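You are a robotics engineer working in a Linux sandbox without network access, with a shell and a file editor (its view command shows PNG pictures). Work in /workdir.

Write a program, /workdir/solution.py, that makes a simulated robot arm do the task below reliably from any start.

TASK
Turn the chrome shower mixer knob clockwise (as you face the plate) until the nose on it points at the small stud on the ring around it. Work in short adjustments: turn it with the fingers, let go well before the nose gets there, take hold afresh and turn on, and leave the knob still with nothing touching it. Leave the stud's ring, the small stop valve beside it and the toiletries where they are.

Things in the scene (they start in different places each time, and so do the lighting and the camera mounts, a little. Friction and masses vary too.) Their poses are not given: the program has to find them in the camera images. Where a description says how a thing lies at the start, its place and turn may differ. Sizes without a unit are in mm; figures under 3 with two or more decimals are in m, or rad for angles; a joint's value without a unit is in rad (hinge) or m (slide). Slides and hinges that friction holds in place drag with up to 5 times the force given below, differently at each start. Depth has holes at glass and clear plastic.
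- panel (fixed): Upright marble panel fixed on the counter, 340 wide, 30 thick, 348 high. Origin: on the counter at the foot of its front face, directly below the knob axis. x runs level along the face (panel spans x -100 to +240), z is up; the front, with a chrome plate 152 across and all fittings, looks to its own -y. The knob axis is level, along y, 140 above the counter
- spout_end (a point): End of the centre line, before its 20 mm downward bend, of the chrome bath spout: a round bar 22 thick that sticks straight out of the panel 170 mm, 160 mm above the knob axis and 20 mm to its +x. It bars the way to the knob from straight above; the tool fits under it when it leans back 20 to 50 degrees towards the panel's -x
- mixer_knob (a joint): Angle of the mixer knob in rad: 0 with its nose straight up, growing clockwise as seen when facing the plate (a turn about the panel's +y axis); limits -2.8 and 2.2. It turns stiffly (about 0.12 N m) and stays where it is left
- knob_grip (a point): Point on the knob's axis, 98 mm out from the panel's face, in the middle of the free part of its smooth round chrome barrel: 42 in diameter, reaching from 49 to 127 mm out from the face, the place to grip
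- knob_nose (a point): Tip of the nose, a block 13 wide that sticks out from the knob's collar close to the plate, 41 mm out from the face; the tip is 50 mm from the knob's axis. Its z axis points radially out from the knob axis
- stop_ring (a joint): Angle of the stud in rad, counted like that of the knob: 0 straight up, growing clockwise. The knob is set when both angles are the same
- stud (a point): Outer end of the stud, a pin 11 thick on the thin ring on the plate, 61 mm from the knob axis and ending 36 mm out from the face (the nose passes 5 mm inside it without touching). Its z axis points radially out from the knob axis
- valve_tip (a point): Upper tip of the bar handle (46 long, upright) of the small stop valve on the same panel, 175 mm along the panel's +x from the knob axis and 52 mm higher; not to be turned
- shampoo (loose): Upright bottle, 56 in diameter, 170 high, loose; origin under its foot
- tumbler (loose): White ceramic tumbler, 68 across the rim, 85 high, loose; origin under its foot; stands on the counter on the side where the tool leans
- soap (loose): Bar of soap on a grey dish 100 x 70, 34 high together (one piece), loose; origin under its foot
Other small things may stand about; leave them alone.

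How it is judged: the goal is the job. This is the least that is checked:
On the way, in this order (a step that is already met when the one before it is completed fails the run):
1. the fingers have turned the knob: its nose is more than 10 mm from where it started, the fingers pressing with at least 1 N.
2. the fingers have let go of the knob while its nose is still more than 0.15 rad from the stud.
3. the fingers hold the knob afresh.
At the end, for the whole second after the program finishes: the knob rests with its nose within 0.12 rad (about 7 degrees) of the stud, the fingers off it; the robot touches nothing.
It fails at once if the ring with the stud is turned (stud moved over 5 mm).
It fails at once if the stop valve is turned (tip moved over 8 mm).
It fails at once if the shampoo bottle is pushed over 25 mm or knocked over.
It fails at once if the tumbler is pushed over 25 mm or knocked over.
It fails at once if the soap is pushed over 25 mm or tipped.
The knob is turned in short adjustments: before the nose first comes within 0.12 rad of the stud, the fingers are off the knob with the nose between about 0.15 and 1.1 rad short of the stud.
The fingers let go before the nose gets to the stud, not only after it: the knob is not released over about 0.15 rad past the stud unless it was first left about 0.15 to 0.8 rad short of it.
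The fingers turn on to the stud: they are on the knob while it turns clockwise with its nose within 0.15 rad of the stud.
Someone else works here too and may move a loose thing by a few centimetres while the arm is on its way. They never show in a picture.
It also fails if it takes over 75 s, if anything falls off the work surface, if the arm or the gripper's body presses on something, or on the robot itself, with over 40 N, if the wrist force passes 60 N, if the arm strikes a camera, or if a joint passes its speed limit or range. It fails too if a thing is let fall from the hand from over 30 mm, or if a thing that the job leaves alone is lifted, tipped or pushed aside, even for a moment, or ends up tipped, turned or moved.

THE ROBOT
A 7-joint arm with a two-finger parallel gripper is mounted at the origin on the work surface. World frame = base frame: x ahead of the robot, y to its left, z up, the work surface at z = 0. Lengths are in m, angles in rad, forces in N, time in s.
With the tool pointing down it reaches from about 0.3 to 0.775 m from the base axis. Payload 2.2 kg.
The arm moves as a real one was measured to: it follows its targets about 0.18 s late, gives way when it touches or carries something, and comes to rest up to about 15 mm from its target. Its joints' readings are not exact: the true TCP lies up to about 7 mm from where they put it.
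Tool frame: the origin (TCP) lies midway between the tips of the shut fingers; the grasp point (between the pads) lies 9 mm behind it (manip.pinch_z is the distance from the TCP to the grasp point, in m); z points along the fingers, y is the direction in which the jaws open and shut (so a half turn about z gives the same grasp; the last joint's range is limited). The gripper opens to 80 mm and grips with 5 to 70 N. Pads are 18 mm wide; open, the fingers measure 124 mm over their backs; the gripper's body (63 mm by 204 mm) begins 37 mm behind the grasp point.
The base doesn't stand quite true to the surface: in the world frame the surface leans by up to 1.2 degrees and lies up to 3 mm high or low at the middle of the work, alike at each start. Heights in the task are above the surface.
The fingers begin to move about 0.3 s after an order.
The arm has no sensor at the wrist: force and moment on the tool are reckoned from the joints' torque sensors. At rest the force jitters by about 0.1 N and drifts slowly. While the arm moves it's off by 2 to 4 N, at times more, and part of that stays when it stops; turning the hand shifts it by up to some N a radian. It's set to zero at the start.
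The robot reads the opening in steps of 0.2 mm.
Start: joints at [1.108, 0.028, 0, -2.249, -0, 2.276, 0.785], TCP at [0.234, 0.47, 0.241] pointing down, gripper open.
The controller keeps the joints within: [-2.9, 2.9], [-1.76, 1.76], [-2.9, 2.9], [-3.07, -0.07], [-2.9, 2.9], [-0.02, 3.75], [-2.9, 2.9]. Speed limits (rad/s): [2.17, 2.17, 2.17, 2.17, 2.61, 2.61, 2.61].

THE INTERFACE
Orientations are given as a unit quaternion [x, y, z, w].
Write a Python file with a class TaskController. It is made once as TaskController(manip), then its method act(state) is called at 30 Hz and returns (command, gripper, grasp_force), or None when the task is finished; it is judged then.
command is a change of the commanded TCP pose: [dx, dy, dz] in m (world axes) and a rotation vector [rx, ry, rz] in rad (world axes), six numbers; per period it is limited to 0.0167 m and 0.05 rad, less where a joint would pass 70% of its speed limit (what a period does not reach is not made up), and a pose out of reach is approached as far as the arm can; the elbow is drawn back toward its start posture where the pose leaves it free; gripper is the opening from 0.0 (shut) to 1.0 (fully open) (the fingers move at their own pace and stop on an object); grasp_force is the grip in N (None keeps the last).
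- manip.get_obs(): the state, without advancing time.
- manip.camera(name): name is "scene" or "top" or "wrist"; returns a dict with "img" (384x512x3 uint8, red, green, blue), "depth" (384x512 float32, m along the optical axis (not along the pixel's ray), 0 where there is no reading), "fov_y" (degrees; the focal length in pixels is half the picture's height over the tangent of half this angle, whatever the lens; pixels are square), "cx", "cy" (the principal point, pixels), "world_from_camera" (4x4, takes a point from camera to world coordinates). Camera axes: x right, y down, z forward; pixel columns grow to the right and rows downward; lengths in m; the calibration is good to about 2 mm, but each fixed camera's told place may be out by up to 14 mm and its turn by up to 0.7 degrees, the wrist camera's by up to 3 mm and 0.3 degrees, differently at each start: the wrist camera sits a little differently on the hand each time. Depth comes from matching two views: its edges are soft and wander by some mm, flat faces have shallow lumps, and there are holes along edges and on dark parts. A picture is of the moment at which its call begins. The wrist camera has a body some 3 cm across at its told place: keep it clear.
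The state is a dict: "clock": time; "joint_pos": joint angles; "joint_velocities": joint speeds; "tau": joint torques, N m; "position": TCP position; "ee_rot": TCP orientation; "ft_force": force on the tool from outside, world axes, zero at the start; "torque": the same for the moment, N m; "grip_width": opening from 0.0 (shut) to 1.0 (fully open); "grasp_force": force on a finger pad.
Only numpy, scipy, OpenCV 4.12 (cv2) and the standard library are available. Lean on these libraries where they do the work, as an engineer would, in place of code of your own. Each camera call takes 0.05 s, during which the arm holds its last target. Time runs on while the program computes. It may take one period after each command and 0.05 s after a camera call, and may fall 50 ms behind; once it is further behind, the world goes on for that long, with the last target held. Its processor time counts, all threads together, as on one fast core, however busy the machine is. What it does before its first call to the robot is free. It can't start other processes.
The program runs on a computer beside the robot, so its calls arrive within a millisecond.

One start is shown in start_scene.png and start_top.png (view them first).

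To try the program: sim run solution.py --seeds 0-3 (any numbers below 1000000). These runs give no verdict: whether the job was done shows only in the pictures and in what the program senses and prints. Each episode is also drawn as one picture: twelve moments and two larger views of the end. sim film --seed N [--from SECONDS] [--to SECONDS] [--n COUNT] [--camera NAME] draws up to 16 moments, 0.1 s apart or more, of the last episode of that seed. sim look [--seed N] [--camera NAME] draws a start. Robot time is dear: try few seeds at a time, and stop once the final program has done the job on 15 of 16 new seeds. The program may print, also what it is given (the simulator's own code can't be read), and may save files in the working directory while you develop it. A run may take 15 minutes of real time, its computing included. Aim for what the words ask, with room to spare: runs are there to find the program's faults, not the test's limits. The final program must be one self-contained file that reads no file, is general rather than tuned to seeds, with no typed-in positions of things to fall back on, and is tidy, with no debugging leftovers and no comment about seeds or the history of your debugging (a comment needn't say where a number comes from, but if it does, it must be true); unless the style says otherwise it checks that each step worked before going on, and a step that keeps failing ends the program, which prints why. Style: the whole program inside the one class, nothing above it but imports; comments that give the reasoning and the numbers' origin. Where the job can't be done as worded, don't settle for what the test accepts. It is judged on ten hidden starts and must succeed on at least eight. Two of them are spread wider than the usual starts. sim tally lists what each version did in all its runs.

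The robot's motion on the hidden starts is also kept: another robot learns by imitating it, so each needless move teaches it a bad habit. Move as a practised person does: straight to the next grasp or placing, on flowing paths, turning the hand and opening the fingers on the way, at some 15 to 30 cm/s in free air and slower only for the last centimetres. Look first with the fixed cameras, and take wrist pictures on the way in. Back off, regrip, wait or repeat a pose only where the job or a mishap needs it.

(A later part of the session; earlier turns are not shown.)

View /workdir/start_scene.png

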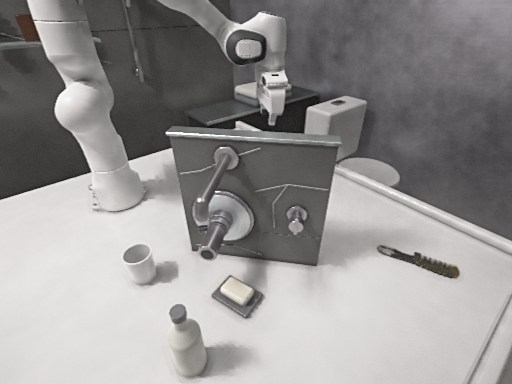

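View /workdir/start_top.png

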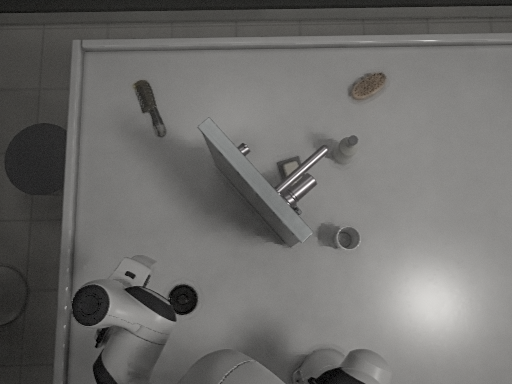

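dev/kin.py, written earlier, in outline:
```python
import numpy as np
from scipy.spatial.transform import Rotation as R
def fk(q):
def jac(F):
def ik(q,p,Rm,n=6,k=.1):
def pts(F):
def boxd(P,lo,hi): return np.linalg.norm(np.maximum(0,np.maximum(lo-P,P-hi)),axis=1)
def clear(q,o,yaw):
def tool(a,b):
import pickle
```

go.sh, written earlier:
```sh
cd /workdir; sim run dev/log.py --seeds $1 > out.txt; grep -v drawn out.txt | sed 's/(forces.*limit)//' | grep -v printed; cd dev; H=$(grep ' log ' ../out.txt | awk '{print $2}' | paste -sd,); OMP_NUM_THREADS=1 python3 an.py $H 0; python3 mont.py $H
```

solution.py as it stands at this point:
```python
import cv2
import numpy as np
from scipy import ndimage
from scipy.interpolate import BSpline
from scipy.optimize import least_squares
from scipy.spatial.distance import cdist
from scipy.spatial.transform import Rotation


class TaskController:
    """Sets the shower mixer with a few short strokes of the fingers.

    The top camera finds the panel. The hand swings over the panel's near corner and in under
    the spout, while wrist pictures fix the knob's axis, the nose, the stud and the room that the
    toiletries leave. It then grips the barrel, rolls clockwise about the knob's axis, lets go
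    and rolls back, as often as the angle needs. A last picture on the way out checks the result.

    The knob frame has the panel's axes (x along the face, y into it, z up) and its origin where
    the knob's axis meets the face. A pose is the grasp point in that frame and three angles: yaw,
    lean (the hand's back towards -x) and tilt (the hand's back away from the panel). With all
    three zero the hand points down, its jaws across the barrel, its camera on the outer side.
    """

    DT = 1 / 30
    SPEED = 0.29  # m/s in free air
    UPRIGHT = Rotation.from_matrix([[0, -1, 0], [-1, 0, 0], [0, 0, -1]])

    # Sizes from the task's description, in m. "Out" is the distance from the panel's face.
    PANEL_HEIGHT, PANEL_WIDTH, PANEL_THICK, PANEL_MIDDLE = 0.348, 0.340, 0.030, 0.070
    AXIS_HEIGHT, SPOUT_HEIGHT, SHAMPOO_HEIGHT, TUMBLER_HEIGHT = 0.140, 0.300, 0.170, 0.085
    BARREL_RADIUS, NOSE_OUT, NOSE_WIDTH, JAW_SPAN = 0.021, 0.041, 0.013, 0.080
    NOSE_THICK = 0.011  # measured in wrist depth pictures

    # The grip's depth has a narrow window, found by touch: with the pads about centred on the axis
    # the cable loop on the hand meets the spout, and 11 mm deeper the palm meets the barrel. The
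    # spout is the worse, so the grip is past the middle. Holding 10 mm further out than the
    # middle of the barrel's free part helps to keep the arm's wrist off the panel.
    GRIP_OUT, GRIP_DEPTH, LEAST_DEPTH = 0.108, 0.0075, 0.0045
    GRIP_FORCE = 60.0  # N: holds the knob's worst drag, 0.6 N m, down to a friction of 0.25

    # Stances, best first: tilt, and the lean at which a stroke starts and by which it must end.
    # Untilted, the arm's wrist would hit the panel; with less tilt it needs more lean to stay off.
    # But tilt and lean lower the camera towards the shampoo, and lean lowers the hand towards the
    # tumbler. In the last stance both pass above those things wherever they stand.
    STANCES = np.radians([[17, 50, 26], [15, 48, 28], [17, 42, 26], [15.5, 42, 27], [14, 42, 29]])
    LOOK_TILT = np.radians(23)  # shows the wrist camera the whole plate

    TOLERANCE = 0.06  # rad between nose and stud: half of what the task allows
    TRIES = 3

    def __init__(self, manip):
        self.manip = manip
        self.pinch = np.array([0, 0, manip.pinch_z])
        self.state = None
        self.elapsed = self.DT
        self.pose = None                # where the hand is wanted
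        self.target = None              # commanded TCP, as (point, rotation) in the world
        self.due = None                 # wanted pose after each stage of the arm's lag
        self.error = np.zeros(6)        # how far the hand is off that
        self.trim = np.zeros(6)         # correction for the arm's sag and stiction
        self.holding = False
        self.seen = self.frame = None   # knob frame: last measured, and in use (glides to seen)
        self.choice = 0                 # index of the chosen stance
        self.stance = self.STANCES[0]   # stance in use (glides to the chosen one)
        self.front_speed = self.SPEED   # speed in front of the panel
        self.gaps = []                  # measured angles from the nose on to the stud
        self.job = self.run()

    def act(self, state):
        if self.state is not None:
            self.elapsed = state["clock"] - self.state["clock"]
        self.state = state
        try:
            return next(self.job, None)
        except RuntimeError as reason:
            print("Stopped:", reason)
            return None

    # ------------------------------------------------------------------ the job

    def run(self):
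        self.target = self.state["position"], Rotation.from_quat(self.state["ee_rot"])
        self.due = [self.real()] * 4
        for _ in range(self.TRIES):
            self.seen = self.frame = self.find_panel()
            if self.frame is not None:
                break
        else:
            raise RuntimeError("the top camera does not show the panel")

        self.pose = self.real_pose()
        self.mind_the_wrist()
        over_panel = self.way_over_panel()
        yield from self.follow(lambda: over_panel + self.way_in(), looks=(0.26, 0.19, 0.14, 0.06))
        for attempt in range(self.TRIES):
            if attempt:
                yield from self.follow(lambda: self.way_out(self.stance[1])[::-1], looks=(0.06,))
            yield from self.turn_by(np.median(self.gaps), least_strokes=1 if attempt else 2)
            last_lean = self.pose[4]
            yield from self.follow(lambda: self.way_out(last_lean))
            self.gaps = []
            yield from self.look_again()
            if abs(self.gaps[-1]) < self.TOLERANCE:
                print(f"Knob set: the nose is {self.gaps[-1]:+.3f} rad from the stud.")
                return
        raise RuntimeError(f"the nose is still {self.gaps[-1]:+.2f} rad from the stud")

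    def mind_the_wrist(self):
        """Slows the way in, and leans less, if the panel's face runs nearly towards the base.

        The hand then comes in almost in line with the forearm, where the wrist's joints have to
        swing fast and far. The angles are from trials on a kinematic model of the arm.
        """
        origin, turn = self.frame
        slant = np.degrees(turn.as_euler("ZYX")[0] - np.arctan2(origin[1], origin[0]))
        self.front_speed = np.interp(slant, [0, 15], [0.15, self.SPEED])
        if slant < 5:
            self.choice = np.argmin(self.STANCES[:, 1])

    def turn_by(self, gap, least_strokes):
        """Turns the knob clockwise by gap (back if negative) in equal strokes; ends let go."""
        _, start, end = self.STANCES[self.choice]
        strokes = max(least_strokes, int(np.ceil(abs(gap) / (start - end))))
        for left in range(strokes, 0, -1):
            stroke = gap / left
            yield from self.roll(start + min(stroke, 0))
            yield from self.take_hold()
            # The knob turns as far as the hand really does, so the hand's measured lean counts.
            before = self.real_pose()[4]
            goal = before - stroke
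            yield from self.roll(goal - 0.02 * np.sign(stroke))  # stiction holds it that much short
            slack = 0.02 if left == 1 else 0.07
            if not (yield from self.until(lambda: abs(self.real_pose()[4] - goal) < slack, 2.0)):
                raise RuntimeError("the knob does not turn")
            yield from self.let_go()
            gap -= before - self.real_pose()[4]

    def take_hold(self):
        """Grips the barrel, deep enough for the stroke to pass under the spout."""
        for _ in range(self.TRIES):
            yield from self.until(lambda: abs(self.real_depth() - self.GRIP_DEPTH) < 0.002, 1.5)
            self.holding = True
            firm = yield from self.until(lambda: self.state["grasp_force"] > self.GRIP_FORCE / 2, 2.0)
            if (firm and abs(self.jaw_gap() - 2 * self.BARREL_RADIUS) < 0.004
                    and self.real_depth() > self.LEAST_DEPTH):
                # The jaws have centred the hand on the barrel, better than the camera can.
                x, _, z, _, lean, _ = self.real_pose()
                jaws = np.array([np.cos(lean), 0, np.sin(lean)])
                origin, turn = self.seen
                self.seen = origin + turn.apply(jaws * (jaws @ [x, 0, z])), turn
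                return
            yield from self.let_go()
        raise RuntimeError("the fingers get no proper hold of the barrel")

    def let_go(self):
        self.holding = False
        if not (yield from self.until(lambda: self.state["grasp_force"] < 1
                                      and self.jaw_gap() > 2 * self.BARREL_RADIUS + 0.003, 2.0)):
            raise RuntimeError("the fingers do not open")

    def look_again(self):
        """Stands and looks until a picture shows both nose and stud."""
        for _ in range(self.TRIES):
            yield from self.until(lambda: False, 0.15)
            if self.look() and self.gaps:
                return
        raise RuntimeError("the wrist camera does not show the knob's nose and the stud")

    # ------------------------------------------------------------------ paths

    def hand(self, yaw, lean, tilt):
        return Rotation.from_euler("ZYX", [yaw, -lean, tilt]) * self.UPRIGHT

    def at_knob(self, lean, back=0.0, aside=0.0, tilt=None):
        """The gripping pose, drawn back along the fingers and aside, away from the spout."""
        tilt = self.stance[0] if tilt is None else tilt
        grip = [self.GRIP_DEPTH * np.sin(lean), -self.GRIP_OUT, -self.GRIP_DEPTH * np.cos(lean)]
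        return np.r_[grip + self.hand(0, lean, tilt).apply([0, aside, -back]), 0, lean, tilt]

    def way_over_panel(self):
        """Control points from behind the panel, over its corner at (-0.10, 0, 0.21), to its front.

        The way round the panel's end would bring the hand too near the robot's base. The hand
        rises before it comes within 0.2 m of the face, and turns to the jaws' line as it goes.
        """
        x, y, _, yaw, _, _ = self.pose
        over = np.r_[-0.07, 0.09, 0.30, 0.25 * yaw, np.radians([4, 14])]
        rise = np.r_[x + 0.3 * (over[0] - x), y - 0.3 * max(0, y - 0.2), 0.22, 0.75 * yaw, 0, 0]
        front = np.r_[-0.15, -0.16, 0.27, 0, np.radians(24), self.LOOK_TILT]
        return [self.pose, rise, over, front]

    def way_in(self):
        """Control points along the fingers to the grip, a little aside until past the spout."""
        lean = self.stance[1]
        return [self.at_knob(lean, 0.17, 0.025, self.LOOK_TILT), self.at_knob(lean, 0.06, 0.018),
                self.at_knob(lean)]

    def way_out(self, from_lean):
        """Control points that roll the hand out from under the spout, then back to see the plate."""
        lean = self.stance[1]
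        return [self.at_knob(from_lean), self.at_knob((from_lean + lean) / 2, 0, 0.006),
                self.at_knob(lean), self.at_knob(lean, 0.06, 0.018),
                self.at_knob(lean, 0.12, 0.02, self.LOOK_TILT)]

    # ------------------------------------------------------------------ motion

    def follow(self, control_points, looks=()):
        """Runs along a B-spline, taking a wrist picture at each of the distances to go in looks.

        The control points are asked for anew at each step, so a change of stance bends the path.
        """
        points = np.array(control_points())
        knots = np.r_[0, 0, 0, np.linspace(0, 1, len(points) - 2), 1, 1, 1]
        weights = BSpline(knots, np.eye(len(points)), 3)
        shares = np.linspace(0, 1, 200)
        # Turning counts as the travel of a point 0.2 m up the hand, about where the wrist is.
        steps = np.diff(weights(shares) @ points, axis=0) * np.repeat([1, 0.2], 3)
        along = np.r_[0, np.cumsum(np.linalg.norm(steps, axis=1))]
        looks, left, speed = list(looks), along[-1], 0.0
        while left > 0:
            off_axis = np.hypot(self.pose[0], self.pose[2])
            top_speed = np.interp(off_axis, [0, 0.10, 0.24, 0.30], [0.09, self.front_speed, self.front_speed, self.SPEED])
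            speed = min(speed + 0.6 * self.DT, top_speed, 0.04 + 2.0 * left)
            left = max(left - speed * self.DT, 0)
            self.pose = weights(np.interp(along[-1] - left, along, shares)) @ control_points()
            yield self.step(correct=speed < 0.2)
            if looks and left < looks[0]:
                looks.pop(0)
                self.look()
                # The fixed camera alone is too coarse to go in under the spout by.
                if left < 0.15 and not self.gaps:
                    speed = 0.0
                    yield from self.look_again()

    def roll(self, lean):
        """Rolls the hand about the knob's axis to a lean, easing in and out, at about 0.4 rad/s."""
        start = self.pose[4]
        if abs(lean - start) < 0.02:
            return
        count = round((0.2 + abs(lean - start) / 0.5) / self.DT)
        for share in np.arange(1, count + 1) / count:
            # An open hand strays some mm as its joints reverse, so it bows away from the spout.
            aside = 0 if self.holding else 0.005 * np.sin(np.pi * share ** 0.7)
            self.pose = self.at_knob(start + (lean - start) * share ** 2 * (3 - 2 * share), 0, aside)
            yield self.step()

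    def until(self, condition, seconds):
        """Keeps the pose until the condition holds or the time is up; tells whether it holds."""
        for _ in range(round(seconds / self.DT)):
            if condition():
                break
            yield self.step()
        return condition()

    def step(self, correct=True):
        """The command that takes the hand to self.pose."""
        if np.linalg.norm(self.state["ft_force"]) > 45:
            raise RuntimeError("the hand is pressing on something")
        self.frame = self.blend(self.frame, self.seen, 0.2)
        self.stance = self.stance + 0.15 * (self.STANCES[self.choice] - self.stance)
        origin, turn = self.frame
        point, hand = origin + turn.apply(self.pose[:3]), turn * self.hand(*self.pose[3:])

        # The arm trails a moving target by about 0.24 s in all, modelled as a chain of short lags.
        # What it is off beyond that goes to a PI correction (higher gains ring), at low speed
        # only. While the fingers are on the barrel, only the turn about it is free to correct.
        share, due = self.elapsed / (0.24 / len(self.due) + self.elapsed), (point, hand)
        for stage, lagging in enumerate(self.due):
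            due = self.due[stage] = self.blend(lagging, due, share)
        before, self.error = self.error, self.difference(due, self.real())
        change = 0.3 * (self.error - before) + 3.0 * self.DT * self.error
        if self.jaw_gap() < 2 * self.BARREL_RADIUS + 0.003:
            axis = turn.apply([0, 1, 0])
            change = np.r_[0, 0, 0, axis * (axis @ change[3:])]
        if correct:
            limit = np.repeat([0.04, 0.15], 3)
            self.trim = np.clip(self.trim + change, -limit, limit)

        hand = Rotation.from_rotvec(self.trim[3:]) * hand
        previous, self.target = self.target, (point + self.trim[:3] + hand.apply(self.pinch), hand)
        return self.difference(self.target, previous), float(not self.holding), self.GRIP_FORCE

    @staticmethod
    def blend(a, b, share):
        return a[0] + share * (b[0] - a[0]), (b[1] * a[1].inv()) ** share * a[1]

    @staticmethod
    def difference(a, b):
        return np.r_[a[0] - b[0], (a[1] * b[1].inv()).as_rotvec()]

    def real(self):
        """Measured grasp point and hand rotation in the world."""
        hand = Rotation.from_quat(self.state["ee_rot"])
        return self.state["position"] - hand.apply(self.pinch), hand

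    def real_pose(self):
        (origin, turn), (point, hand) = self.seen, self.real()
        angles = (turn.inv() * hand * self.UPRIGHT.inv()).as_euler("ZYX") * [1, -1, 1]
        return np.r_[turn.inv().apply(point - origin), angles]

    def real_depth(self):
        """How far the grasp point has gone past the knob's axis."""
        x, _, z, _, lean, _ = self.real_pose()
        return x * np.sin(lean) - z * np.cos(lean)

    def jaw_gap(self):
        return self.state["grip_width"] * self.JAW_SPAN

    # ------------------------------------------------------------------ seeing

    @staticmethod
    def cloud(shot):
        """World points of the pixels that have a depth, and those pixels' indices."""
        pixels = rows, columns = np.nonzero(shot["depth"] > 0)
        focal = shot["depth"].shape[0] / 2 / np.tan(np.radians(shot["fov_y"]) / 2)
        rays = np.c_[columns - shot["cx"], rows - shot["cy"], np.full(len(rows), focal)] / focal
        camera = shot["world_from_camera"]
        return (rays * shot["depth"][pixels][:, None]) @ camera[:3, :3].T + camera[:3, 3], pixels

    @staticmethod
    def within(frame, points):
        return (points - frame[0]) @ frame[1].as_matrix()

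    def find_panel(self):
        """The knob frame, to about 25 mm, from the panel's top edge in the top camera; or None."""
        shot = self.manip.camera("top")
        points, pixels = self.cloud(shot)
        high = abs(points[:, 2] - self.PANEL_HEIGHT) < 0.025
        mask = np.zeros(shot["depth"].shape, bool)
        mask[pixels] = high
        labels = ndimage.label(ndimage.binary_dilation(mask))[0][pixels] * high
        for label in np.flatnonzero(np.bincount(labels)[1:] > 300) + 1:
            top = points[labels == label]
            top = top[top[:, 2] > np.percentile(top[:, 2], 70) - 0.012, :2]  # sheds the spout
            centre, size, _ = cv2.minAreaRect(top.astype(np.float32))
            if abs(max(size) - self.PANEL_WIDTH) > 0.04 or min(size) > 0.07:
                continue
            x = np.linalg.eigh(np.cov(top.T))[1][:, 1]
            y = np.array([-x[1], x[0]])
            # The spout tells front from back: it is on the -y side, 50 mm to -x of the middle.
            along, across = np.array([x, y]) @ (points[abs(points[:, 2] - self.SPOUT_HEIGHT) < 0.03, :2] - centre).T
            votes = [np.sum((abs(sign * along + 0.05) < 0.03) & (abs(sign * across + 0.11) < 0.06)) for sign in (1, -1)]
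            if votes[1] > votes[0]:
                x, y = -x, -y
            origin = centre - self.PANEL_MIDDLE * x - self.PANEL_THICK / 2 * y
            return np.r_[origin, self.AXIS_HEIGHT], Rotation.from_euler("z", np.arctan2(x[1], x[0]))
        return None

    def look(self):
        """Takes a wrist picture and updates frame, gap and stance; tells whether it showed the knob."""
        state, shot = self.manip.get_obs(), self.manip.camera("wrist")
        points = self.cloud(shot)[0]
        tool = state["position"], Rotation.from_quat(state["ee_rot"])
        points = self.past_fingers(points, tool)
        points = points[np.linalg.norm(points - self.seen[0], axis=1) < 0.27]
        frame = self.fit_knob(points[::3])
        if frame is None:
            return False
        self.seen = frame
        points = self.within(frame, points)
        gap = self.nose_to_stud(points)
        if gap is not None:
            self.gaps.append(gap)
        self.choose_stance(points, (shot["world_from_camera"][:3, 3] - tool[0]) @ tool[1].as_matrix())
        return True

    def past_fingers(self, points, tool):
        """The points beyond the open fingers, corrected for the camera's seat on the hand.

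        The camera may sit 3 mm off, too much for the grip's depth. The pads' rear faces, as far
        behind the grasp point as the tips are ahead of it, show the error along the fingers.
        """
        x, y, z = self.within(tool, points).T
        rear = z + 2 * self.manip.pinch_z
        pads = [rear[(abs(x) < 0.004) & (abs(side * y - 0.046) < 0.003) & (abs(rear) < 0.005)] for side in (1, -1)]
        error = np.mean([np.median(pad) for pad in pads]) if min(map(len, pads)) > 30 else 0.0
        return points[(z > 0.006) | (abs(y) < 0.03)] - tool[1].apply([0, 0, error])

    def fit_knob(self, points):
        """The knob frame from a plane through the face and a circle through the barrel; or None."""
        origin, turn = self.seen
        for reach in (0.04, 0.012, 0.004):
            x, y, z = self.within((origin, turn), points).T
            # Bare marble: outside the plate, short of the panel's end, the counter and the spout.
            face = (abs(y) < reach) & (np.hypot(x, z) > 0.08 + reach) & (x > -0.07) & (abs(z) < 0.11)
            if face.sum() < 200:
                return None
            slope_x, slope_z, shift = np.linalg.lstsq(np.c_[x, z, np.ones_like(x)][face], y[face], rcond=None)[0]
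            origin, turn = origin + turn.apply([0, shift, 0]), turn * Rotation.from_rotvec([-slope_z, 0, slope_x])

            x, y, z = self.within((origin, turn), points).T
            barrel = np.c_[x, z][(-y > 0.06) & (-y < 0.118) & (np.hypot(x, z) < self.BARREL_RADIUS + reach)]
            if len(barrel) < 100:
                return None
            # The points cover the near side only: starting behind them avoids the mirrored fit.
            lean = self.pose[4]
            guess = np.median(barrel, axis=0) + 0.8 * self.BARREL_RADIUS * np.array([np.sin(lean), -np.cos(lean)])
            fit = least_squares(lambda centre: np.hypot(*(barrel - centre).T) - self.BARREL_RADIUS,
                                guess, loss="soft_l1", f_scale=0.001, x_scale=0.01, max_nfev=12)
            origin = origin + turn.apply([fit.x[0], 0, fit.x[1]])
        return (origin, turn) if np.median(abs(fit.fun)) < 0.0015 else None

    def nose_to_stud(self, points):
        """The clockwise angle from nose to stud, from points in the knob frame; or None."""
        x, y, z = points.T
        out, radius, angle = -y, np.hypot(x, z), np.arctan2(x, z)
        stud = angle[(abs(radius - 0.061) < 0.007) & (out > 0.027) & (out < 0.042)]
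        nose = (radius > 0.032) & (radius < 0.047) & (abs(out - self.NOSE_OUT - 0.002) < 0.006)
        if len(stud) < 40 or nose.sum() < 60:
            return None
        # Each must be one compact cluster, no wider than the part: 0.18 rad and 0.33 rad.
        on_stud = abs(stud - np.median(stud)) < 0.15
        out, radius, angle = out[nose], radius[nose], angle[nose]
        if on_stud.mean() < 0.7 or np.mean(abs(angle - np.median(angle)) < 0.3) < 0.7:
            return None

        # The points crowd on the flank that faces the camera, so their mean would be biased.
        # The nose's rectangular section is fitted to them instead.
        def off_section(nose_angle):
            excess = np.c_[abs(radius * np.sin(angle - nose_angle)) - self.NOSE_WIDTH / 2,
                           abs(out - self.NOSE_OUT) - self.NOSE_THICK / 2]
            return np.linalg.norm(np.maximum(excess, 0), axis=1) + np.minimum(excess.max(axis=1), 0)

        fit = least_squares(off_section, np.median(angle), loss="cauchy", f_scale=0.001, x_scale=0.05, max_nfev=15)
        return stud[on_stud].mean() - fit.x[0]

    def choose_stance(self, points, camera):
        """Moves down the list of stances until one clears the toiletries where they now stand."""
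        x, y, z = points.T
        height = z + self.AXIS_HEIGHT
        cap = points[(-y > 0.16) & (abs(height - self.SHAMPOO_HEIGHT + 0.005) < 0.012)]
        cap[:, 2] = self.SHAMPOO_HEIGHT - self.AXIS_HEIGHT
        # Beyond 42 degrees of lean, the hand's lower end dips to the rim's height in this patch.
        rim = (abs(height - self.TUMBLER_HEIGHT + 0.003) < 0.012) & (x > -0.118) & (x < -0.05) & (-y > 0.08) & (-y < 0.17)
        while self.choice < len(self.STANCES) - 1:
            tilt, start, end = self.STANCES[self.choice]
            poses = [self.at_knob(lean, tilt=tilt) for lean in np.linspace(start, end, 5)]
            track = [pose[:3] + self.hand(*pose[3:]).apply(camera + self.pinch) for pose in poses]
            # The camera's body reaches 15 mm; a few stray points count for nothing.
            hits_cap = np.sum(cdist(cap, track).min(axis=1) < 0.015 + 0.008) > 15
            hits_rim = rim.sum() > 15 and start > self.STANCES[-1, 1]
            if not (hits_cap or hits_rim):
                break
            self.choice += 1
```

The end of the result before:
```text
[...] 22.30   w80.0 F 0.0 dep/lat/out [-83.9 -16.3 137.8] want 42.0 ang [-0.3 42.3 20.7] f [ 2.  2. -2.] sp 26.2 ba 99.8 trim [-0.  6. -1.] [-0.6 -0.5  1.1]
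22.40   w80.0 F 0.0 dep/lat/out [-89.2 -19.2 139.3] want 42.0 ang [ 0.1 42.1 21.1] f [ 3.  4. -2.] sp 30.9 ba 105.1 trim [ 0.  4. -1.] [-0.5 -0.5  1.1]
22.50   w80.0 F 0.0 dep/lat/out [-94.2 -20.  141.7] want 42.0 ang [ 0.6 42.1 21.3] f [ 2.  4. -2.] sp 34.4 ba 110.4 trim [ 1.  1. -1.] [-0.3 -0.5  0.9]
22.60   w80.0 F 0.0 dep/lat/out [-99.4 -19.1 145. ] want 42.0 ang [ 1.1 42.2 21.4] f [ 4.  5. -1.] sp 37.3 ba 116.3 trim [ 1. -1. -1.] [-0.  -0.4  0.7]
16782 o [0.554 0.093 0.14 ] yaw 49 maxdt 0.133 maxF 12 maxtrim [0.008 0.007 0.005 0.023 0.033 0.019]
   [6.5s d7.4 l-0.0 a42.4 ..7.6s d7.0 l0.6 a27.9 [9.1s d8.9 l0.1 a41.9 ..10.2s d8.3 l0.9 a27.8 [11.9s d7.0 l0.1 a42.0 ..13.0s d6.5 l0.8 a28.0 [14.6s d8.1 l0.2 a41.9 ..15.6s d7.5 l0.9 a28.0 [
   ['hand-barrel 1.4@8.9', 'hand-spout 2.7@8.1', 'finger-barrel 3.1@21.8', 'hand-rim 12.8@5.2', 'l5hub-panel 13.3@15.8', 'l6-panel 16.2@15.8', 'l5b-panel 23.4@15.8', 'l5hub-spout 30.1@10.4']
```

```bash
cd /workdir; cat > solution.py <<'E'
import cv2
import numpy as np
from scipy import ndimage
from scipy.interpolate import BSpline
from scipy.optimize import least_squares
from scipy.spatial.distance import cdist
from scipy.spatial.transform import Rotation


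class TaskController:
    """Sets the shower mixer with a few short strokes of the fingers.

    The top camera finds the panel. The hand swings over the panel's near corner and in under
    the spout, while wrist pictures fix the knob's axis, the nose, the stud and the room that the
    toiletries leave. It then grips the barrel, rolls clockwise about the knob's axis, lets go
    and rolls back, as often as the angle needs. A last picture on the way out checks the result.

    The knob frame has the panel's axes (x along the face, y into it, z up) and its origin where
    the knob's axis meets the face. A pose is the grasp point in that frame and three angles: yaw,
    lean (the hand's back towards -x) and tilt (the hand's back away from the panel). With all
    three zero the hand points down, its jaws across the barrel, its camera on the outer side.
    Methods that move the robot are generators, which yield one command per period.
    """

    DT = 1 / 30
    SPEED = 0.29  # m/s in free air
    UPRIGHT = Rotation.from_matrix([[0, -1, 0], [-1, 0, 0], [0, 0, -1]])  # all three angles zero

    # Sizes from the task's description, in m. "Out" is the distance from the panel's face.
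    PANEL_HEIGHT, PANEL_WIDTH, PANEL_THICK, PANEL_MIDDLE = 0.348, 0.340, 0.030, 0.070
    AXIS_HEIGHT, SPOUT_HEIGHT, SHAMPOO_HEIGHT, TUMBLER_HEIGHT = 0.140, 0.300, 0.170, 0.085
    BARREL_RADIUS, NOSE_OUT, NOSE_WIDTH, STUD_CIRCLE = 0.021, 0.041, 0.013, 0.061
    JAW_SPAN, CAMERA_RADIUS = 0.080, 0.015
    NOSE_THICK = 0.011  # measured in wrist depth pictures

    # The grip's depth has a narrow window, found by touch: with the pads about centred on the axis
    # the cable loop on the hand meets the spout, and 11 mm deeper the palm meets the barrel. The
    # spout is the worse, so the grip is past the middle. Holding 11 mm further out than the
    # middle of the barrel's free part helps to keep the arm's wrist off the panel.
    GRIP_OUT, GRIP_DEPTH, LEAST_DEPTH = 0.109, 0.007, 0.004
    GRIP_FORCE = 60.0  # N: holds the knob's worst drag, 0.6 N m, down to a friction of 0.25

    # Stances, best first: tilt, and the lean at which a stroke starts and by which it should end.
    # They come from a geometric model of arm and hand. Untilted, the arm's wrist would hit the
    # panel, and with less tilt it needs more lean to stay off. But tilt and lean lower the camera
    # towards the shampoo, and lean lowers the hand towards the tumbler. In the last stance both
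    # just pass above those things, wherever they stand.
    STANCES = np.radians([[17, 50, 26], [15, 48, 28], [17, 42, 26], [15.5, 42, 27], [14, 42, 29]])
    LOOK_TILT = np.radians(23)  # shows the wrist camera the whole plate

    TOLERANCE = 0.06  # rad between nose and stud: half of what the task allows
    TRIES = 3

    def __init__(self, manip):
        self.manip = manip
        self.pinch = np.array([0, 0, manip.pinch_z])
        self.state = None
        self.elapsed = self.DT          # time since the last period, longer after a picture
        self.pose = None                # where the hand is wanted
        self.target = None              # commanded TCP, as (point, rotation) in the world
        self.due = None                 # wanted pose after each stage of the arm's lag
        self.error = np.zeros(6)        # how far the hand is off the last of those
        self.trim = np.zeros(6)         # correction for the arm's sag and stiction
        self.holding = False
        self.seen = self.frame = None   # knob frame: last measured, and in use (glides to seen)
        self.choice = 0                 # index of the chosen stance
        self.stance = self.STANCES[0]   # stance in use (glides to the chosen one)
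        self.front_speed = self.SPEED   # speed in front of the panel
        self.gaps = []                  # measured angles from the nose on to the stud
        self.job = self.run()

    def act(self, state):
        if self.state is not None:
            self.elapsed = state["clock"] - self.state["clock"]
        self.state = state
        try:
            return next(self.job, None)
        except RuntimeError as reason:
            print("Stopped:", reason)
            return None

    # ------------------------------------------------------------------ the job

    def run(self):
        for _ in range(self.TRIES):
            self.seen = self.frame = self.find_panel()
            if self.frame is not None:
                break
        else:
            raise RuntimeError("the top camera does not show the panel")
        self.target = self.state["position"], Rotation.from_quat(self.state["ee_rot"])
        self.due = [self.real()] * 4
        self.pose = self.real_pose()
        self.mind_the_wrist()

        # The last picture, close to the barrel, sheds most of the error in the joints' readings.
        over_panel = self.way_over_panel()
        yield from self.follow(lambda: over_panel + self.way_in(), looks=(0.26, 0.19, 0.14, 0.06))
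        for attempt in range(self.TRIES):
            if attempt:
                yield from self.follow(lambda: self.way_in()[1:], looks=(0.06,))
            yield from self.turn_by(np.median(self.gaps), least_strokes=1 if attempt else 2)
            way_out = self.way_out()
            yield from self.follow(lambda: way_out)
            self.gaps = []
            yield from self.stand_and_look()
            if abs(self.gaps[-1]) < self.TOLERANCE:
                print(f"Knob set: the nose is {abs(self.gaps[-1]):.3f} rad from the stud.")
                return
        raise RuntimeError(f"the nose is still {abs(self.gaps[-1]):.2f} rad from the stud")

    def mind_the_wrist(self):
        """Slows the way in, and leans less, if the panel's face runs nearly towards the base.

        The hand then comes in almost in line with the forearm, where the wrist's joints have to
        swing fast and far. The angles are from trials on a kinematic model of the arm.
        """
        origin, turn = self.frame
        slant = np.degrees(turn.as_euler("ZYX")[0] - np.arctan2(origin[1], origin[0]))
        self.front_speed = np.interp(slant, [0, 15], [0.15, self.SPEED])
        if slant < 5:
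            self.choice = np.argmin(self.STANCES[:, 1])

    def turn_by(self, gap, least_strokes):
        """Turns the knob clockwise by gap (back if negative) in equal strokes, and lets go."""
        _, start, end = self.STANCES[self.choice]
        strokes = max(least_strokes, int(np.ceil(abs(gap) / (start - end))))
        for left in range(strokes, 0, -1):
            stroke = gap / left
            yield from self.roll(start + min(stroke, 0))
            yield from self.take_hold()
            # The knob turns as far as the hand really does, so the hand's measured lean counts.
            # Only the last stroke has to be exact: the others pass on what they miss.
            before = self.real_pose()[4]
            goal, slack = before - stroke, 0.02 if left == 1 else 0.07
            yield from self.roll(goal - 0.02 * np.sign(stroke))  # stiction holds it that much short
            if not (yield from self.until(lambda: abs(self.real_pose()[4] - goal) < slack, 2.0)):
                raise RuntimeError("the knob does not turn")
            yield from self.let_go()
            gap -= before - self.real_pose()[4]

    def take_hold(self):
        """Grips the barrel, deep enough for the stroke to pass under the spout."""
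        for _ in range(self.TRIES):
            yield from self.until(
                lambda: self.arrived() and abs(self.real_depth() - self.GRIP_DEPTH) < 0.002, 1.5)
            if not self.arrived():
                continue
            self.holding = True
            firm = yield from self.until(lambda: self.state["grasp_force"] > self.GRIP_FORCE / 2, 2)
            if firm and self.on_barrel() and self.real_depth() > self.LEAST_DEPTH:
                # The jaws have centred the hand on the barrel better than the camera can.
                x, _, z, _, lean, _ = self.real_pose()
                jaws = np.array([np.cos(lean), 0, np.sin(lean)])
                origin, turn = self.seen
                self.seen = origin + turn.apply(jaws * (jaws @ [x, 0, z])), turn
                return
            yield from self.let_go()
        raise RuntimeError("the fingers get no proper hold of the barrel")

    def let_go(self):
        self.holding = False
        if not (yield from self.until(lambda: self.play() > 0.003, 2.0)):
            raise RuntimeError("the fingers do not open")

    def stand_and_look(self):
        """Keeps still and looks until a picture shows both nose and stud."""
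        for _ in range(self.TRIES):
            yield from self.until(lambda: False, 0.15)
            self.look()
            if self.gaps:
                return
        raise RuntimeError("the wrist camera does not show the knob's nose and the stud")

    # ------------------------------------------------------------------ paths

    def hand(self, yaw, lean, tilt):
        return Rotation.from_euler("ZYX", [yaw, -lean, tilt]) * self.UPRIGHT

    def at_knob(self, lean, back=0.0, aside=0.0, tilt=None):
        """The gripping pose, drawn back along the fingers and aside, away from the spout."""
        tilt = self.stance[0] if tilt is None else tilt
        grip = [self.GRIP_DEPTH * np.sin(lean), -self.GRIP_OUT, -self.GRIP_DEPTH * np.cos(lean)]
        return np.r_[grip + self.hand(0, lean, tilt).apply([0, aside, -back]), 0, lean, tilt]

    def way_over_panel(self):
        """Control points from behind the panel, over its corner at (-0.10, 0, 0.21), to its front.

        They keep the fingers some 50 mm off the corner; the way round the panel's end would bring
        the hand too near the robot's base. The hand rises before it comes within 0.2 m of the
        face, and takes up its yaw, tilt and lean as it goes.
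        """
        x, y, _, yaw, _, _ = self.pose
        over = np.r_[-0.07, 0.09, 0.30, 0.25 * yaw, np.radians([4, 14])]
        rise = np.r_[x + 0.3 * (over[0] - x), y - 0.3 * max(0, y - 0.2), 0.22, 0.75 * yaw, 0, 0]
        front = np.r_[-0.15, -0.16, 0.27, 0, np.radians(24), self.LOOK_TILT]
        return [rise, over, front]

    def way_in(self):
        """Control points along the fingers to the grip, a little aside until past the spout."""
        lean = self.stance[1]
        return [self.at_knob(lean, 0.17, 0.025, self.LOOK_TILT), self.at_knob(lean, 0.06, 0.018),
                self.at_knob(lean)]

    def way_out(self):
        """Control points that roll the hand from under the spout, then draw it back to look."""
        lean = self.stance[1]
        return [self.at_knob((self.pose[4] + lean) / 2, 0, 0.006), self.at_knob(lean),
                self.at_knob(lean, 0.06, 0.016), self.at_knob(lean, 0.12, 0.02, self.LOOK_TILT)]

    # ------------------------------------------------------------------ motion

    def follow(self, control_points, looks=()):
        """Runs along a B-spline, taking a wrist picture at each of the distances to go in looks.

        The control points are asked for anew at each step, so a change of stance bends the path.
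        """
        start = [self.pose]
        points = np.array(start + control_points())
        degree = min(3, len(points) - 1)
        knots = np.pad(np.linspace(0, 1, len(points) - degree + 1), degree, "edge")
        weights = BSpline(knots, np.eye(len(points)), degree)
        shares = np.linspace(0, 1, 200)
        # Turning counts as the travel of a point 0.2 m up the hand, about where the wrist is.
        steps = np.diff(weights(shares) @ points, axis=0) * np.repeat([1, 0.2], 3)
        along = np.r_[0, np.cumsum(np.linalg.norm(steps, axis=1))]
        looks, left, speed = list(looks), along[-1], 0.0
        while left > 0:
            # Speed up at 0.6 m/s^2; go slower close to the knob's axis and to the path's end.
            top_speed = np.interp(np.hypot(self.pose[0], self.pose[2]), [0, 0.10, 0.24, 0.30],
                                  [0.09, self.front_speed, self.front_speed, self.SPEED])
            speed = min(speed + 0.6 * self.DT, top_speed, 0.04 + 2.0 * left)
            left = max(left - speed * self.DT, 0)
            share = np.interp(along[-1] - left, along, shares)
            self.pose = weights(share) @ (start + control_points())
            yield self.step(correct=speed < 0.2)
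            if looks and left < looks[0]:
                looks.pop(0)
                self.look()
                # The fixed camera alone is too coarse to go in under the spout by.
                if left < 0.15 and not self.gaps:
                    speed = 0.0
                    yield from self.stand_and_look()

    def roll(self, lean):
        """Rolls the hand about the knob's axis to a lean, easing in and out, at about 0.4 rad/s."""
        start = self.pose[4]
        if abs(lean - start) < 0.02:
            return
        count = round((0.2 + abs(lean - start) / 0.5) / self.DT)
        for share in np.arange(1, count + 1) / count:
            # An open hand strays some mm as its joints reverse, so it bows away from the spout.
            aside = 0 if self.holding else 0.005 * np.sin(np.pi * share ** 0.7)
            eased = share ** 2 * (3 - 2 * share)
            self.pose = self.at_knob(start + (lean - start) * eased, 0, aside)
            yield self.step()

    def until(self, condition, seconds):
        """Keeps the pose until the condition holds or the time is up; tells whether it holds."""
        for _ in range(round(seconds / self.DT)):
            if condition():
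                break
            yield self.step()
        return condition()

    def step(self, correct=True):
        """The command that takes the hand to self.pose."""
        if np.linalg.norm(self.state["ft_force"]) > 45:  # the reading strays up to 20 N by itself
            raise RuntimeError("the hand is pressing on something")
        self.frame = self.blend(self.frame, self.seen, 0.2)
        self.stance = self.stance + 0.15 * (self.STANCES[self.choice] - self.stance)
        origin, turn = self.frame
        point, hand = origin + turn.apply(self.pose[:3]), turn * self.hand(*self.pose[3:])

        # The arm was measured to trail a moving target by 0.24 s; a chain of short lags models
        # that. What it is off beyond this goes to a PI correction (higher gains ring), at low
        # speed only. While the fingers are on the barrel, only the turn about it is free.
        share, due = self.elapsed / (0.24 / len(self.due) + self.elapsed), (point, hand)
        for stage, lagging in enumerate(self.due):
            due = self.due[stage] = self.blend(lagging, due, share)
        before, self.error = self.error, self.difference(due, self.real())
        change = 0.3 * (self.error - before) + 3.0 * self.DT * self.error
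        if self.on_barrel():
            axis = turn.apply([0, 1, 0])
            change = np.r_[0, 0, 0, axis * (axis @ change[3:])]
        if correct:
            limit = np.repeat([0.04, 0.15], 3)
            self.trim = np.clip(self.trim + change, -limit, limit)

        hand = Rotation.from_rotvec(self.trim[3:]) * hand
        previous, self.target = self.target, (point + self.trim[:3] + hand.apply(self.pinch), hand)
        return self.difference(self.target, previous), float(not self.holding), self.GRIP_FORCE

    @staticmethod
    def blend(a, b, share):
        return a[0] + share * (b[0] - a[0]), (b[1] * a[1].inv()) ** share * a[1]

    @staticmethod
    def difference(a, b):
        return np.r_[a[0] - b[0], (a[1] * b[1].inv()).as_rotvec()]

    # ------------------------------------------------------------------ feeling

    def real(self):
        """Measured grasp point and hand rotation in the world."""
        hand = Rotation.from_quat(self.state["ee_rot"])
        return self.state["position"] - hand.apply(self.pinch), hand

    def real_pose(self):
        (origin, turn), (point, hand) = self.seen, self.real()
        angles = (turn.inv() * hand * self.UPRIGHT.inv()).as_euler("ZYX") * [1, -1, 1]
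        return np.r_[turn.inv().apply(point - origin), angles]

    def real_depth(self):
        """How far the grasp point has gone past the knob's axis."""
        x, _, z, _, lean, _ = self.real_pose()
        return x * np.sin(lean) - z * np.cos(lean)

    def arrived(self):
        return np.linalg.norm(self.real_pose()[:3] - self.pose[:3]) < 0.008

    def play(self):
        """How much wider than the barrel the jaws stand."""
        return self.state["grip_width"] * self.JAW_SPAN - 2 * self.BARREL_RADIUS

    def on_barrel(self):
        return -0.005 < self.play() < 0.003  # squeezed, the jaws read 1 to 2 mm less than it

    # ------------------------------------------------------------------ seeing

    @staticmethod
    def cloud(shot):
        """World points of the pixels that have a depth, and those pixels' indices."""
        pixels = rows, columns = np.nonzero(shot["depth"] > 0)
        focal = shot["depth"].shape[0] / 2 / np.tan(np.radians(shot["fov_y"]) / 2)
        rays = np.c_[columns - shot["cx"], rows - shot["cy"], np.full(len(rows), focal)] / focal
        camera = shot["world_from_camera"]
        return (rays * shot["depth"][pixels][:, None]) @ camera[:3, :3].T + camera[:3, 3], pixels

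    @staticmethod
    def within(frame, points):
        return (points - frame[0]) @ frame[1].as_matrix()

    def find_panel(self):
        """The knob frame, to about 25 mm, from the panel's top edge in the top camera; or None."""
        shot = self.manip.camera("top")
        points, pixels = self.cloud(shot)
        high = abs(points[:, 2] - self.PANEL_HEIGHT) < 0.025
        mask = np.zeros(shot["depth"].shape, bool)
        mask[pixels] = high
        labels = ndimage.label(ndimage.binary_dilation(mask))[0][pixels] * high
        for label in np.flatnonzero(np.bincount(labels)[1:] > 300) + 1:
            top = points[labels == label]
            top = top[top[:, 2] > np.percentile(top[:, 2], 70) - 0.012, :2]  # sheds the spout
            centre, size, _ = cv2.minAreaRect(top.astype(np.float32))
            if abs(max(size) - self.PANEL_WIDTH) > 0.04 or min(size) > 0.07:
                continue
            x = np.linalg.eigh(np.cov(top.T))[1][:, 1]
            axes = np.array([x, [-x[1], x[0]]])
            # The spout tells front from back: it is on the -y side, 50 mm to -x of the middle.
            level = (points[abs(points[:, 2] - self.SPOUT_HEIGHT) < 0.03, :2] - centre) @ axes.T
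            sign = max((1, -1), key=lambda s: np.sum(
                np.all(abs(s * level - [-0.05, -0.11]) < [0.03, 0.06], axis=1)))
            x, y = sign * axes
            origin = centre - self.PANEL_MIDDLE * x - self.PANEL_THICK / 2 * y
            return np.r_[origin, self.AXIS_HEIGHT], Rotation.from_euler("z", np.arctan2(x[1], x[0]))
        return None

    def look(self):
        """Takes a wrist picture and updates frame, gaps and stance as far as it shows them."""
        state, shot = self.manip.get_obs(), self.manip.camera("wrist")
        tool = state["position"], Rotation.from_quat(state["ee_rot"])
        points = self.past_fingers(self.cloud(shot)[0], tool)
        points = points[np.linalg.norm(points - self.seen[0], axis=1) < 0.27]
        frame = self.fit_knob(points[::3])
        if frame is None:
            return
        self.seen = frame
        points = self.within(frame, points)
        gap = self.nose_to_stud(points)
        if gap is not None:
            self.gaps.append(gap)
        self.choose_stance(points, self.within(tool, shot["world_from_camera"][:3, 3]))

    def past_fingers(self, points, tool):
        """The points beyond the open fingers, corrected for the camera's seat on the hand.

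        The camera may sit 3 mm off, too much for the grip's depth. The pads' rear faces, as far
        behind the grasp point as the tips are ahead of it, show the error along the fingers.
        """
        x, y, z = self.within(tool, points).T
        rear = z + 2 * self.manip.pinch_z
        on_pad = (abs(x) < 0.004) & (abs(abs(y) - 0.046) < 0.003) & (abs(rear) < 0.005)
        pads = [rear[on_pad & (y > 0)], rear[on_pad & (y < 0)]]
        error = np.mean([np.median(pad) for pad in pads]) if min(map(len, pads)) > 30 else 0.0
        return points[(z > 0.006) | (abs(y) < 0.03)] - tool[1].apply([0, 0, error])

    def fit_knob(self, points):
        """The knob frame from a plane through the face and a circle through the barrel; or None."""
        origin, turn = self.seen
        for reach in (0.04, 0.012, 0.004):  # from the top camera's error down to the depth's noise
            x, y, z = self.within((origin, turn), points).T
            # Bare marble: outside the plate, short of the panel's end, the counter and the spout.
            face = (abs(y) < reach) & (np.hypot(x, z) > 0.08 + reach)
            face &= (x > -0.07) & (abs(z) < 0.11)
            if face.sum() < 200:
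                return None
            slope_x, slope_z, shift = np.linalg.lstsq(np.c_[x, z, x ** 0][face], y[face])[0]
            origin = origin + turn.apply([0, shift, 0])
            turn = turn * Rotation.from_rotvec([-slope_z, 0, slope_x])

            x, y, z = self.within((origin, turn), points).T
            free = (-y > 0.06) & (-y < 0.118)  # clear of the collar and of the barrel's end
            barrel = np.c_[x, z][free & (np.hypot(x, z) < self.BARREL_RADIUS + reach)]
            if len(barrel) < 100:
                return None
            # The points cover the near side only: starting behind them avoids the mirrored fit.
            behind = 0.8 * np.array([np.sin(self.pose[4]), -np.cos(self.pose[4])])
            fit = least_squares(lambda centre: np.hypot(*(barrel - centre).T) - self.BARREL_RADIUS,
                                np.median(barrel, axis=0) + self.BARREL_RADIUS * behind,
                                loss="soft_l1", f_scale=0.001, x_scale=0.01, max_nfev=12)
            origin = origin + turn.apply([fit.x[0], 0, fit.x[1]])
        return (origin, turn) if np.median(abs(fit.fun)) < 0.0015 else None

    def nose_to_stud(self, points):
        """The clockwise angle from nose to stud, from points in the knob frame; or None."""
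        x, y, z = points.T
        out, radius, angle = -y, np.hypot(x, z), np.arctan2(x, z)
        # The stud's outer end, and the nose between the collar and its tip.
        stud = angle[(abs(radius - self.STUD_CIRCLE) < 0.007) & (out > 0.027) & (out < 0.042)]
        nose = (radius > 0.032) & (radius < 0.047) & (out > 0.037) & (out < 0.049)
        if len(stud) < 40 or nose.sum() < 60:
            return None
        # Each must be one compact cluster; the parts span 0.18 rad and 0.33 rad.
        on_stud = abs(stud - np.median(stud)) < 0.15
        out, radius, angle = out[nose], radius[nose], angle[nose]
        if on_stud.mean() < 0.7 or np.mean(abs(angle - np.median(angle)) < 0.3) < 0.7:
            return None

        # The nose's points crowd on the flank that faces the camera, so their mean would be
        # biased. Its rectangular section is fitted to them instead.
        def off_section(nose_angle):
            excess = np.c_[abs(radius * np.sin(angle - nose_angle)) - self.NOSE_WIDTH / 2,
                           abs(out - self.NOSE_OUT) - self.NOSE_THICK / 2]
            return np.linalg.norm(np.maximum(excess, 0), axis=1) + np.minimum(excess.max(axis=1), 0)

        fit = least_squares(off_section, np.median(angle), loss="cauchy", f_scale=0.001,
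                            x_scale=0.05, max_nfev=15)
        return stud[on_stud].mean() - fit.x[0]

    def choose_stance(self, points, camera):
        """Moves down the list of stances until one clears the toiletries where they now stand."""
        x, y, z = points.T
        height = z + self.AXIS_HEIGHT
        # Tops are taken from a band just under their known height, as the depth's edges are soft.
        cap = points[(-y > 0.16) & (abs(height - self.SHAMPOO_HEIGHT + 0.005) < 0.012)]
        cap[:, 2] = self.SHAMPOO_HEIGHT - self.AXIS_HEIGHT
        rim = abs(height - self.TUMBLER_HEIGHT + 0.003) < 0.012
        # Leaning more than in the last stance, the hand's lower end dips to rim height about here.
        rim &= (x > -0.118) & (x < -0.05) & (-y > 0.08) & (-y < 0.17)
        stray = 15  # so many points count for nothing
        while self.choice < len(self.STANCES) - 1:
            tilt, start, end = self.STANCES[self.choice]
            poses = [self.at_knob(lean, tilt=tilt) for lean in np.linspace(start, end, 5)]
            track = [pose[:3] + self.hand(*pose[3:]).apply(camera + self.pinch) for pose in poses]
            near_cap = np.sum(cdist(cap, track).min(axis=1) < self.CAMERA_RADIUS + 0.008) > stray
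            near_rim = rim.sum() > stray and start > self.STANCES[-1, 1]
            if not (near_cap or near_rim):
                break
            self.choice += 1
E
awk 'length>100{print FILENAME": "FNR}' solution.py
cd dev; python3 off.py 1 | head -16; cat > tm.py <<'E'
import sys,time;sys.path.insert(0,'..')
from kin import *
from solution import TaskController as TC
D=rd('95986');W=[p for p in D['pics'] if p[0]=='wrist']
class M:
    pinch_z=.0088
    def camera(s,n): return s.c
    def get_obs(s): return s.st
m=M();T=TC(m);m.c=D['pics'][0][2];t=time.process_time();T.seen=T.find_panel();print(time.process_time()-t);T.pose=T.at_knob(.7)
for p in W: m.c,m.st=p[2:];t=time.process_time();T.look();print(round(time.process_time()-t,3),T.gaps[-1],T.choice)
E
OMP_NUM_THREADS=1 OPENBLAS_NUM_THREADS=1 python3 tm.py
cp log.py inj.py; cat >> inj.py <<'E'
    def turn_by(s,gap,least_strokes):
        if least_strokes==2: gap+=0.13 if s.frame[0][0]>.5 else -0.13
        yield from super().turn_by(gap,least_strokes)
E
sed 's/dev\/log.py/dev\/inj.py/' go.sh > go2.sh; bash go2.sh 9,11
```

```text
0 [0.444 0.23  0.14 ] 39.1 (0.449, 0.232, 39.1)
1 [0.519 0.232 0.14 ] 64.3 (0.519, 0.234, 64.3)
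2 [0.471 0.185 0.14 ] 41.7 (0.474, 0.186, 41.6)
3 [0.365 0.278 0.14 ] 54.7 (0.368, 0.281, 54.8)
4 [0.456 0.215 0.14 ] 40.8 (0.456, 0.215, 40.8)
5 [0.555 0.2   0.14 ] 46.1 (0.556, 0.201, 46.1)
6 [0.548 0.099 0.14 ] 49.1 (0.553, 0.097, 49.1)
7 [0.46  0.183 0.14 ] 45.3 (0.461, 0.184, 45.2)
8 [0.452 0.155 0.14 ] 59.7 (0.457, 0.157, 59.7)
9 [0.507 0.259 0.14 ] 58.9 (0.512, 0.26, 58.9)
10 [0.489 0.255 0.14 ] 42.9 (0.49, 0.254, 42.9)
11 [0.472 0.173 0.14 ] 39.8 (0.472, 0.172, 39.8)
-0.018 [39, 64, 42, 55, 41, 46, 49, 45, 60, 59, 43, 40]
0.018 [39, 64, 42, 55, 41, 46, 49, 45, 60, 59, 43, 40]
0.05130631699999999
0.09 1.2844420239977503 2
0.07 1.302931560504574 4
0.07 1.3124715124558781 4
0.113 1.2996310884422428 4
0.111 0.004347882628765898 4
seed 9: ran (25.3 s)
  peaks : {'wrist_N': 9.16, 'joint_speed': 0.41}
    log 91780
    look 2.97 None [1.632] 0 [500.3 238.9 134.3]
    look 3.25 None [1.646] 0 [498.4 240.4 134.2]
    look 3.47 None [1.645] 0 [497.5 242.  134.8]
    look 3.85 None [1.638] 0 [497.  243.6 136.5]
    look 18.70 None [0.127] 0 [497.2 243.5 135.2]
    look 19.25 None [0.131] 0 [497.5 244.2 135.9]
    look 23.90 None [-0.015] 0 [497.2 243.6 135.4]
    Knob set: the nose is 0.015 rad from the stud.
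seed 11: ran (28.5 s)
  peaks : {'wrist_N': 10.37, 'joint_speed': 0.45}
    log 81611
    look 3.13 None [1.305] 2 [486.6 166.3 136.3]
    look 3.42 None [1.301] 4 [485.1 168.3 136. ]
    look 3.63 None [1.288] 4 [484.2 169.4 136.6]
    look 4.02 None [1.294] 4 [484.4 171.1 138.2]
    look 22.23 None [0.15] 4 [484.1 170.6 137.5]
    look 22.78 None [0.131] 4 [484.6 171.2 138. ]
    look 27.10 None [-0.012] 4 [484.1 170.7 137.4]
    Knob set: the nose is 0.012 rad from the stud.
2 run
91780 o [0.498 0.245 0.139] yaw 59 maxdt 0.133 maxF 12 maxtrim [0.011 0.008 0.006 0.027 0.031 0.015]
   [6.0s d7.1 l-0.0 a50.6 ..7.3s d6.4 l1.1 a28.5 [9.1s d6.9 l0.1 a49.9 ..10.4s d6.2 l1.3 a28.2 [12.2s d6.5 l0.2 a49.8 ..13.5s d5.7 l1.3 a28.5 [15.3s d6.7 l0.2 a49.8 ..16.7s d5.9 l1.3 a28.9 [21.3s d8.3 l0.2 a50.3 ..22.3s d8.0 l0.8 a42.3
   ['hand-barrel 2.7@22.5', 'hand-spout 2.7@13.3', 'finger-barrel 5.0@23.1', 'cam-cap 8.9@7.8', 'l5hub-panel 16.0@13.7', 'l6-panel 18.9@13.7', 'l5b-panel 27.0@13.7', 'l5hub-spout 29.9@7.6']
81611 o [0.486 0.172 0.14 ] yaw 40 maxdt 0.133 maxF 16 maxtrim [0.012 0.007 0.008 0.02  0.032 0.016]
   [5.8s d8.9 l-0.0 a42.3 ..6.7s d8.7 l1.1 a30.7 [8.2s d8.7 l0.2 a41.8 ..9.2s d8.4 l1.1 a30.6 [10.6s d6.1 l0.2 a41.8 ..11.6s d5.9 l1.2 a30.7 [13.6s d5.7 l0.2 a42.1 ..14.5s d5.5 l1.1 a31.0 [17.1s d6.6 l0.2 a42.1 ..18.0s d6.3 l1.1 a31.3 [19.5s d5.6 l0.2 a41.8 ..20.5s d5.4 l1.1 a31.2 [24.5s d7.6 l0.2 a42.2 ..25.4s d7.4 l1.1 a33.7
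   ['cam-cap 0.1@5.4', 'hand-spout 1.9@20.9', 'hand-barrel 2.6@15.8', 'finger-barrel 2.7@23.3', 'l6-panel 11.6@25.8', 'l5hub-panel 14.0@20.7', 'hand-rim 14.1@5.7', 'l5hub-spout 27.4@6.9']
Traceback (most recent call last):
  File "/workdir/dev/off.py", line 44, in <module>
    run(o,yaw,0)
    ~~~^^^^^^^^^
  File "/workdir/dev/off.py", line 30, in run
    for i,(ph,_) in enumerate(job()):
                    ~~~~~~~~~^^^^^^^
  File "/workdir/dev/off.py", line 28, in job
    yield from ((2,x) for x in T.follow(lambda:T.way_out(T.stance[2])))
  File "/workdir/dev/off.py", line 28, in <genexpr>
    yield from ((2,x) for x in T.follow(lambda:T.way_out(T.stance[2])))
                               ~~~~~~~~^^^^^^^^^^^^^^^^^^^^^^^^^^^^^^^
  File "/workdir/dev/../solution.py", line 219, in follow
    points = np.array(start + control_points())
                              ~~~~~~~~~~~~~~^^
  File "/workdir/dev/off.py", line 28, in <lambda>
    yield from ((2,x) for x in T.follow(lambda:T.way_out(T.stance[2])))
                                               ~~~~~~~~~^^^^^^^^^^^^^
TypeError: TaskController.way_out() takes 1 positional argument but 2 were given
```

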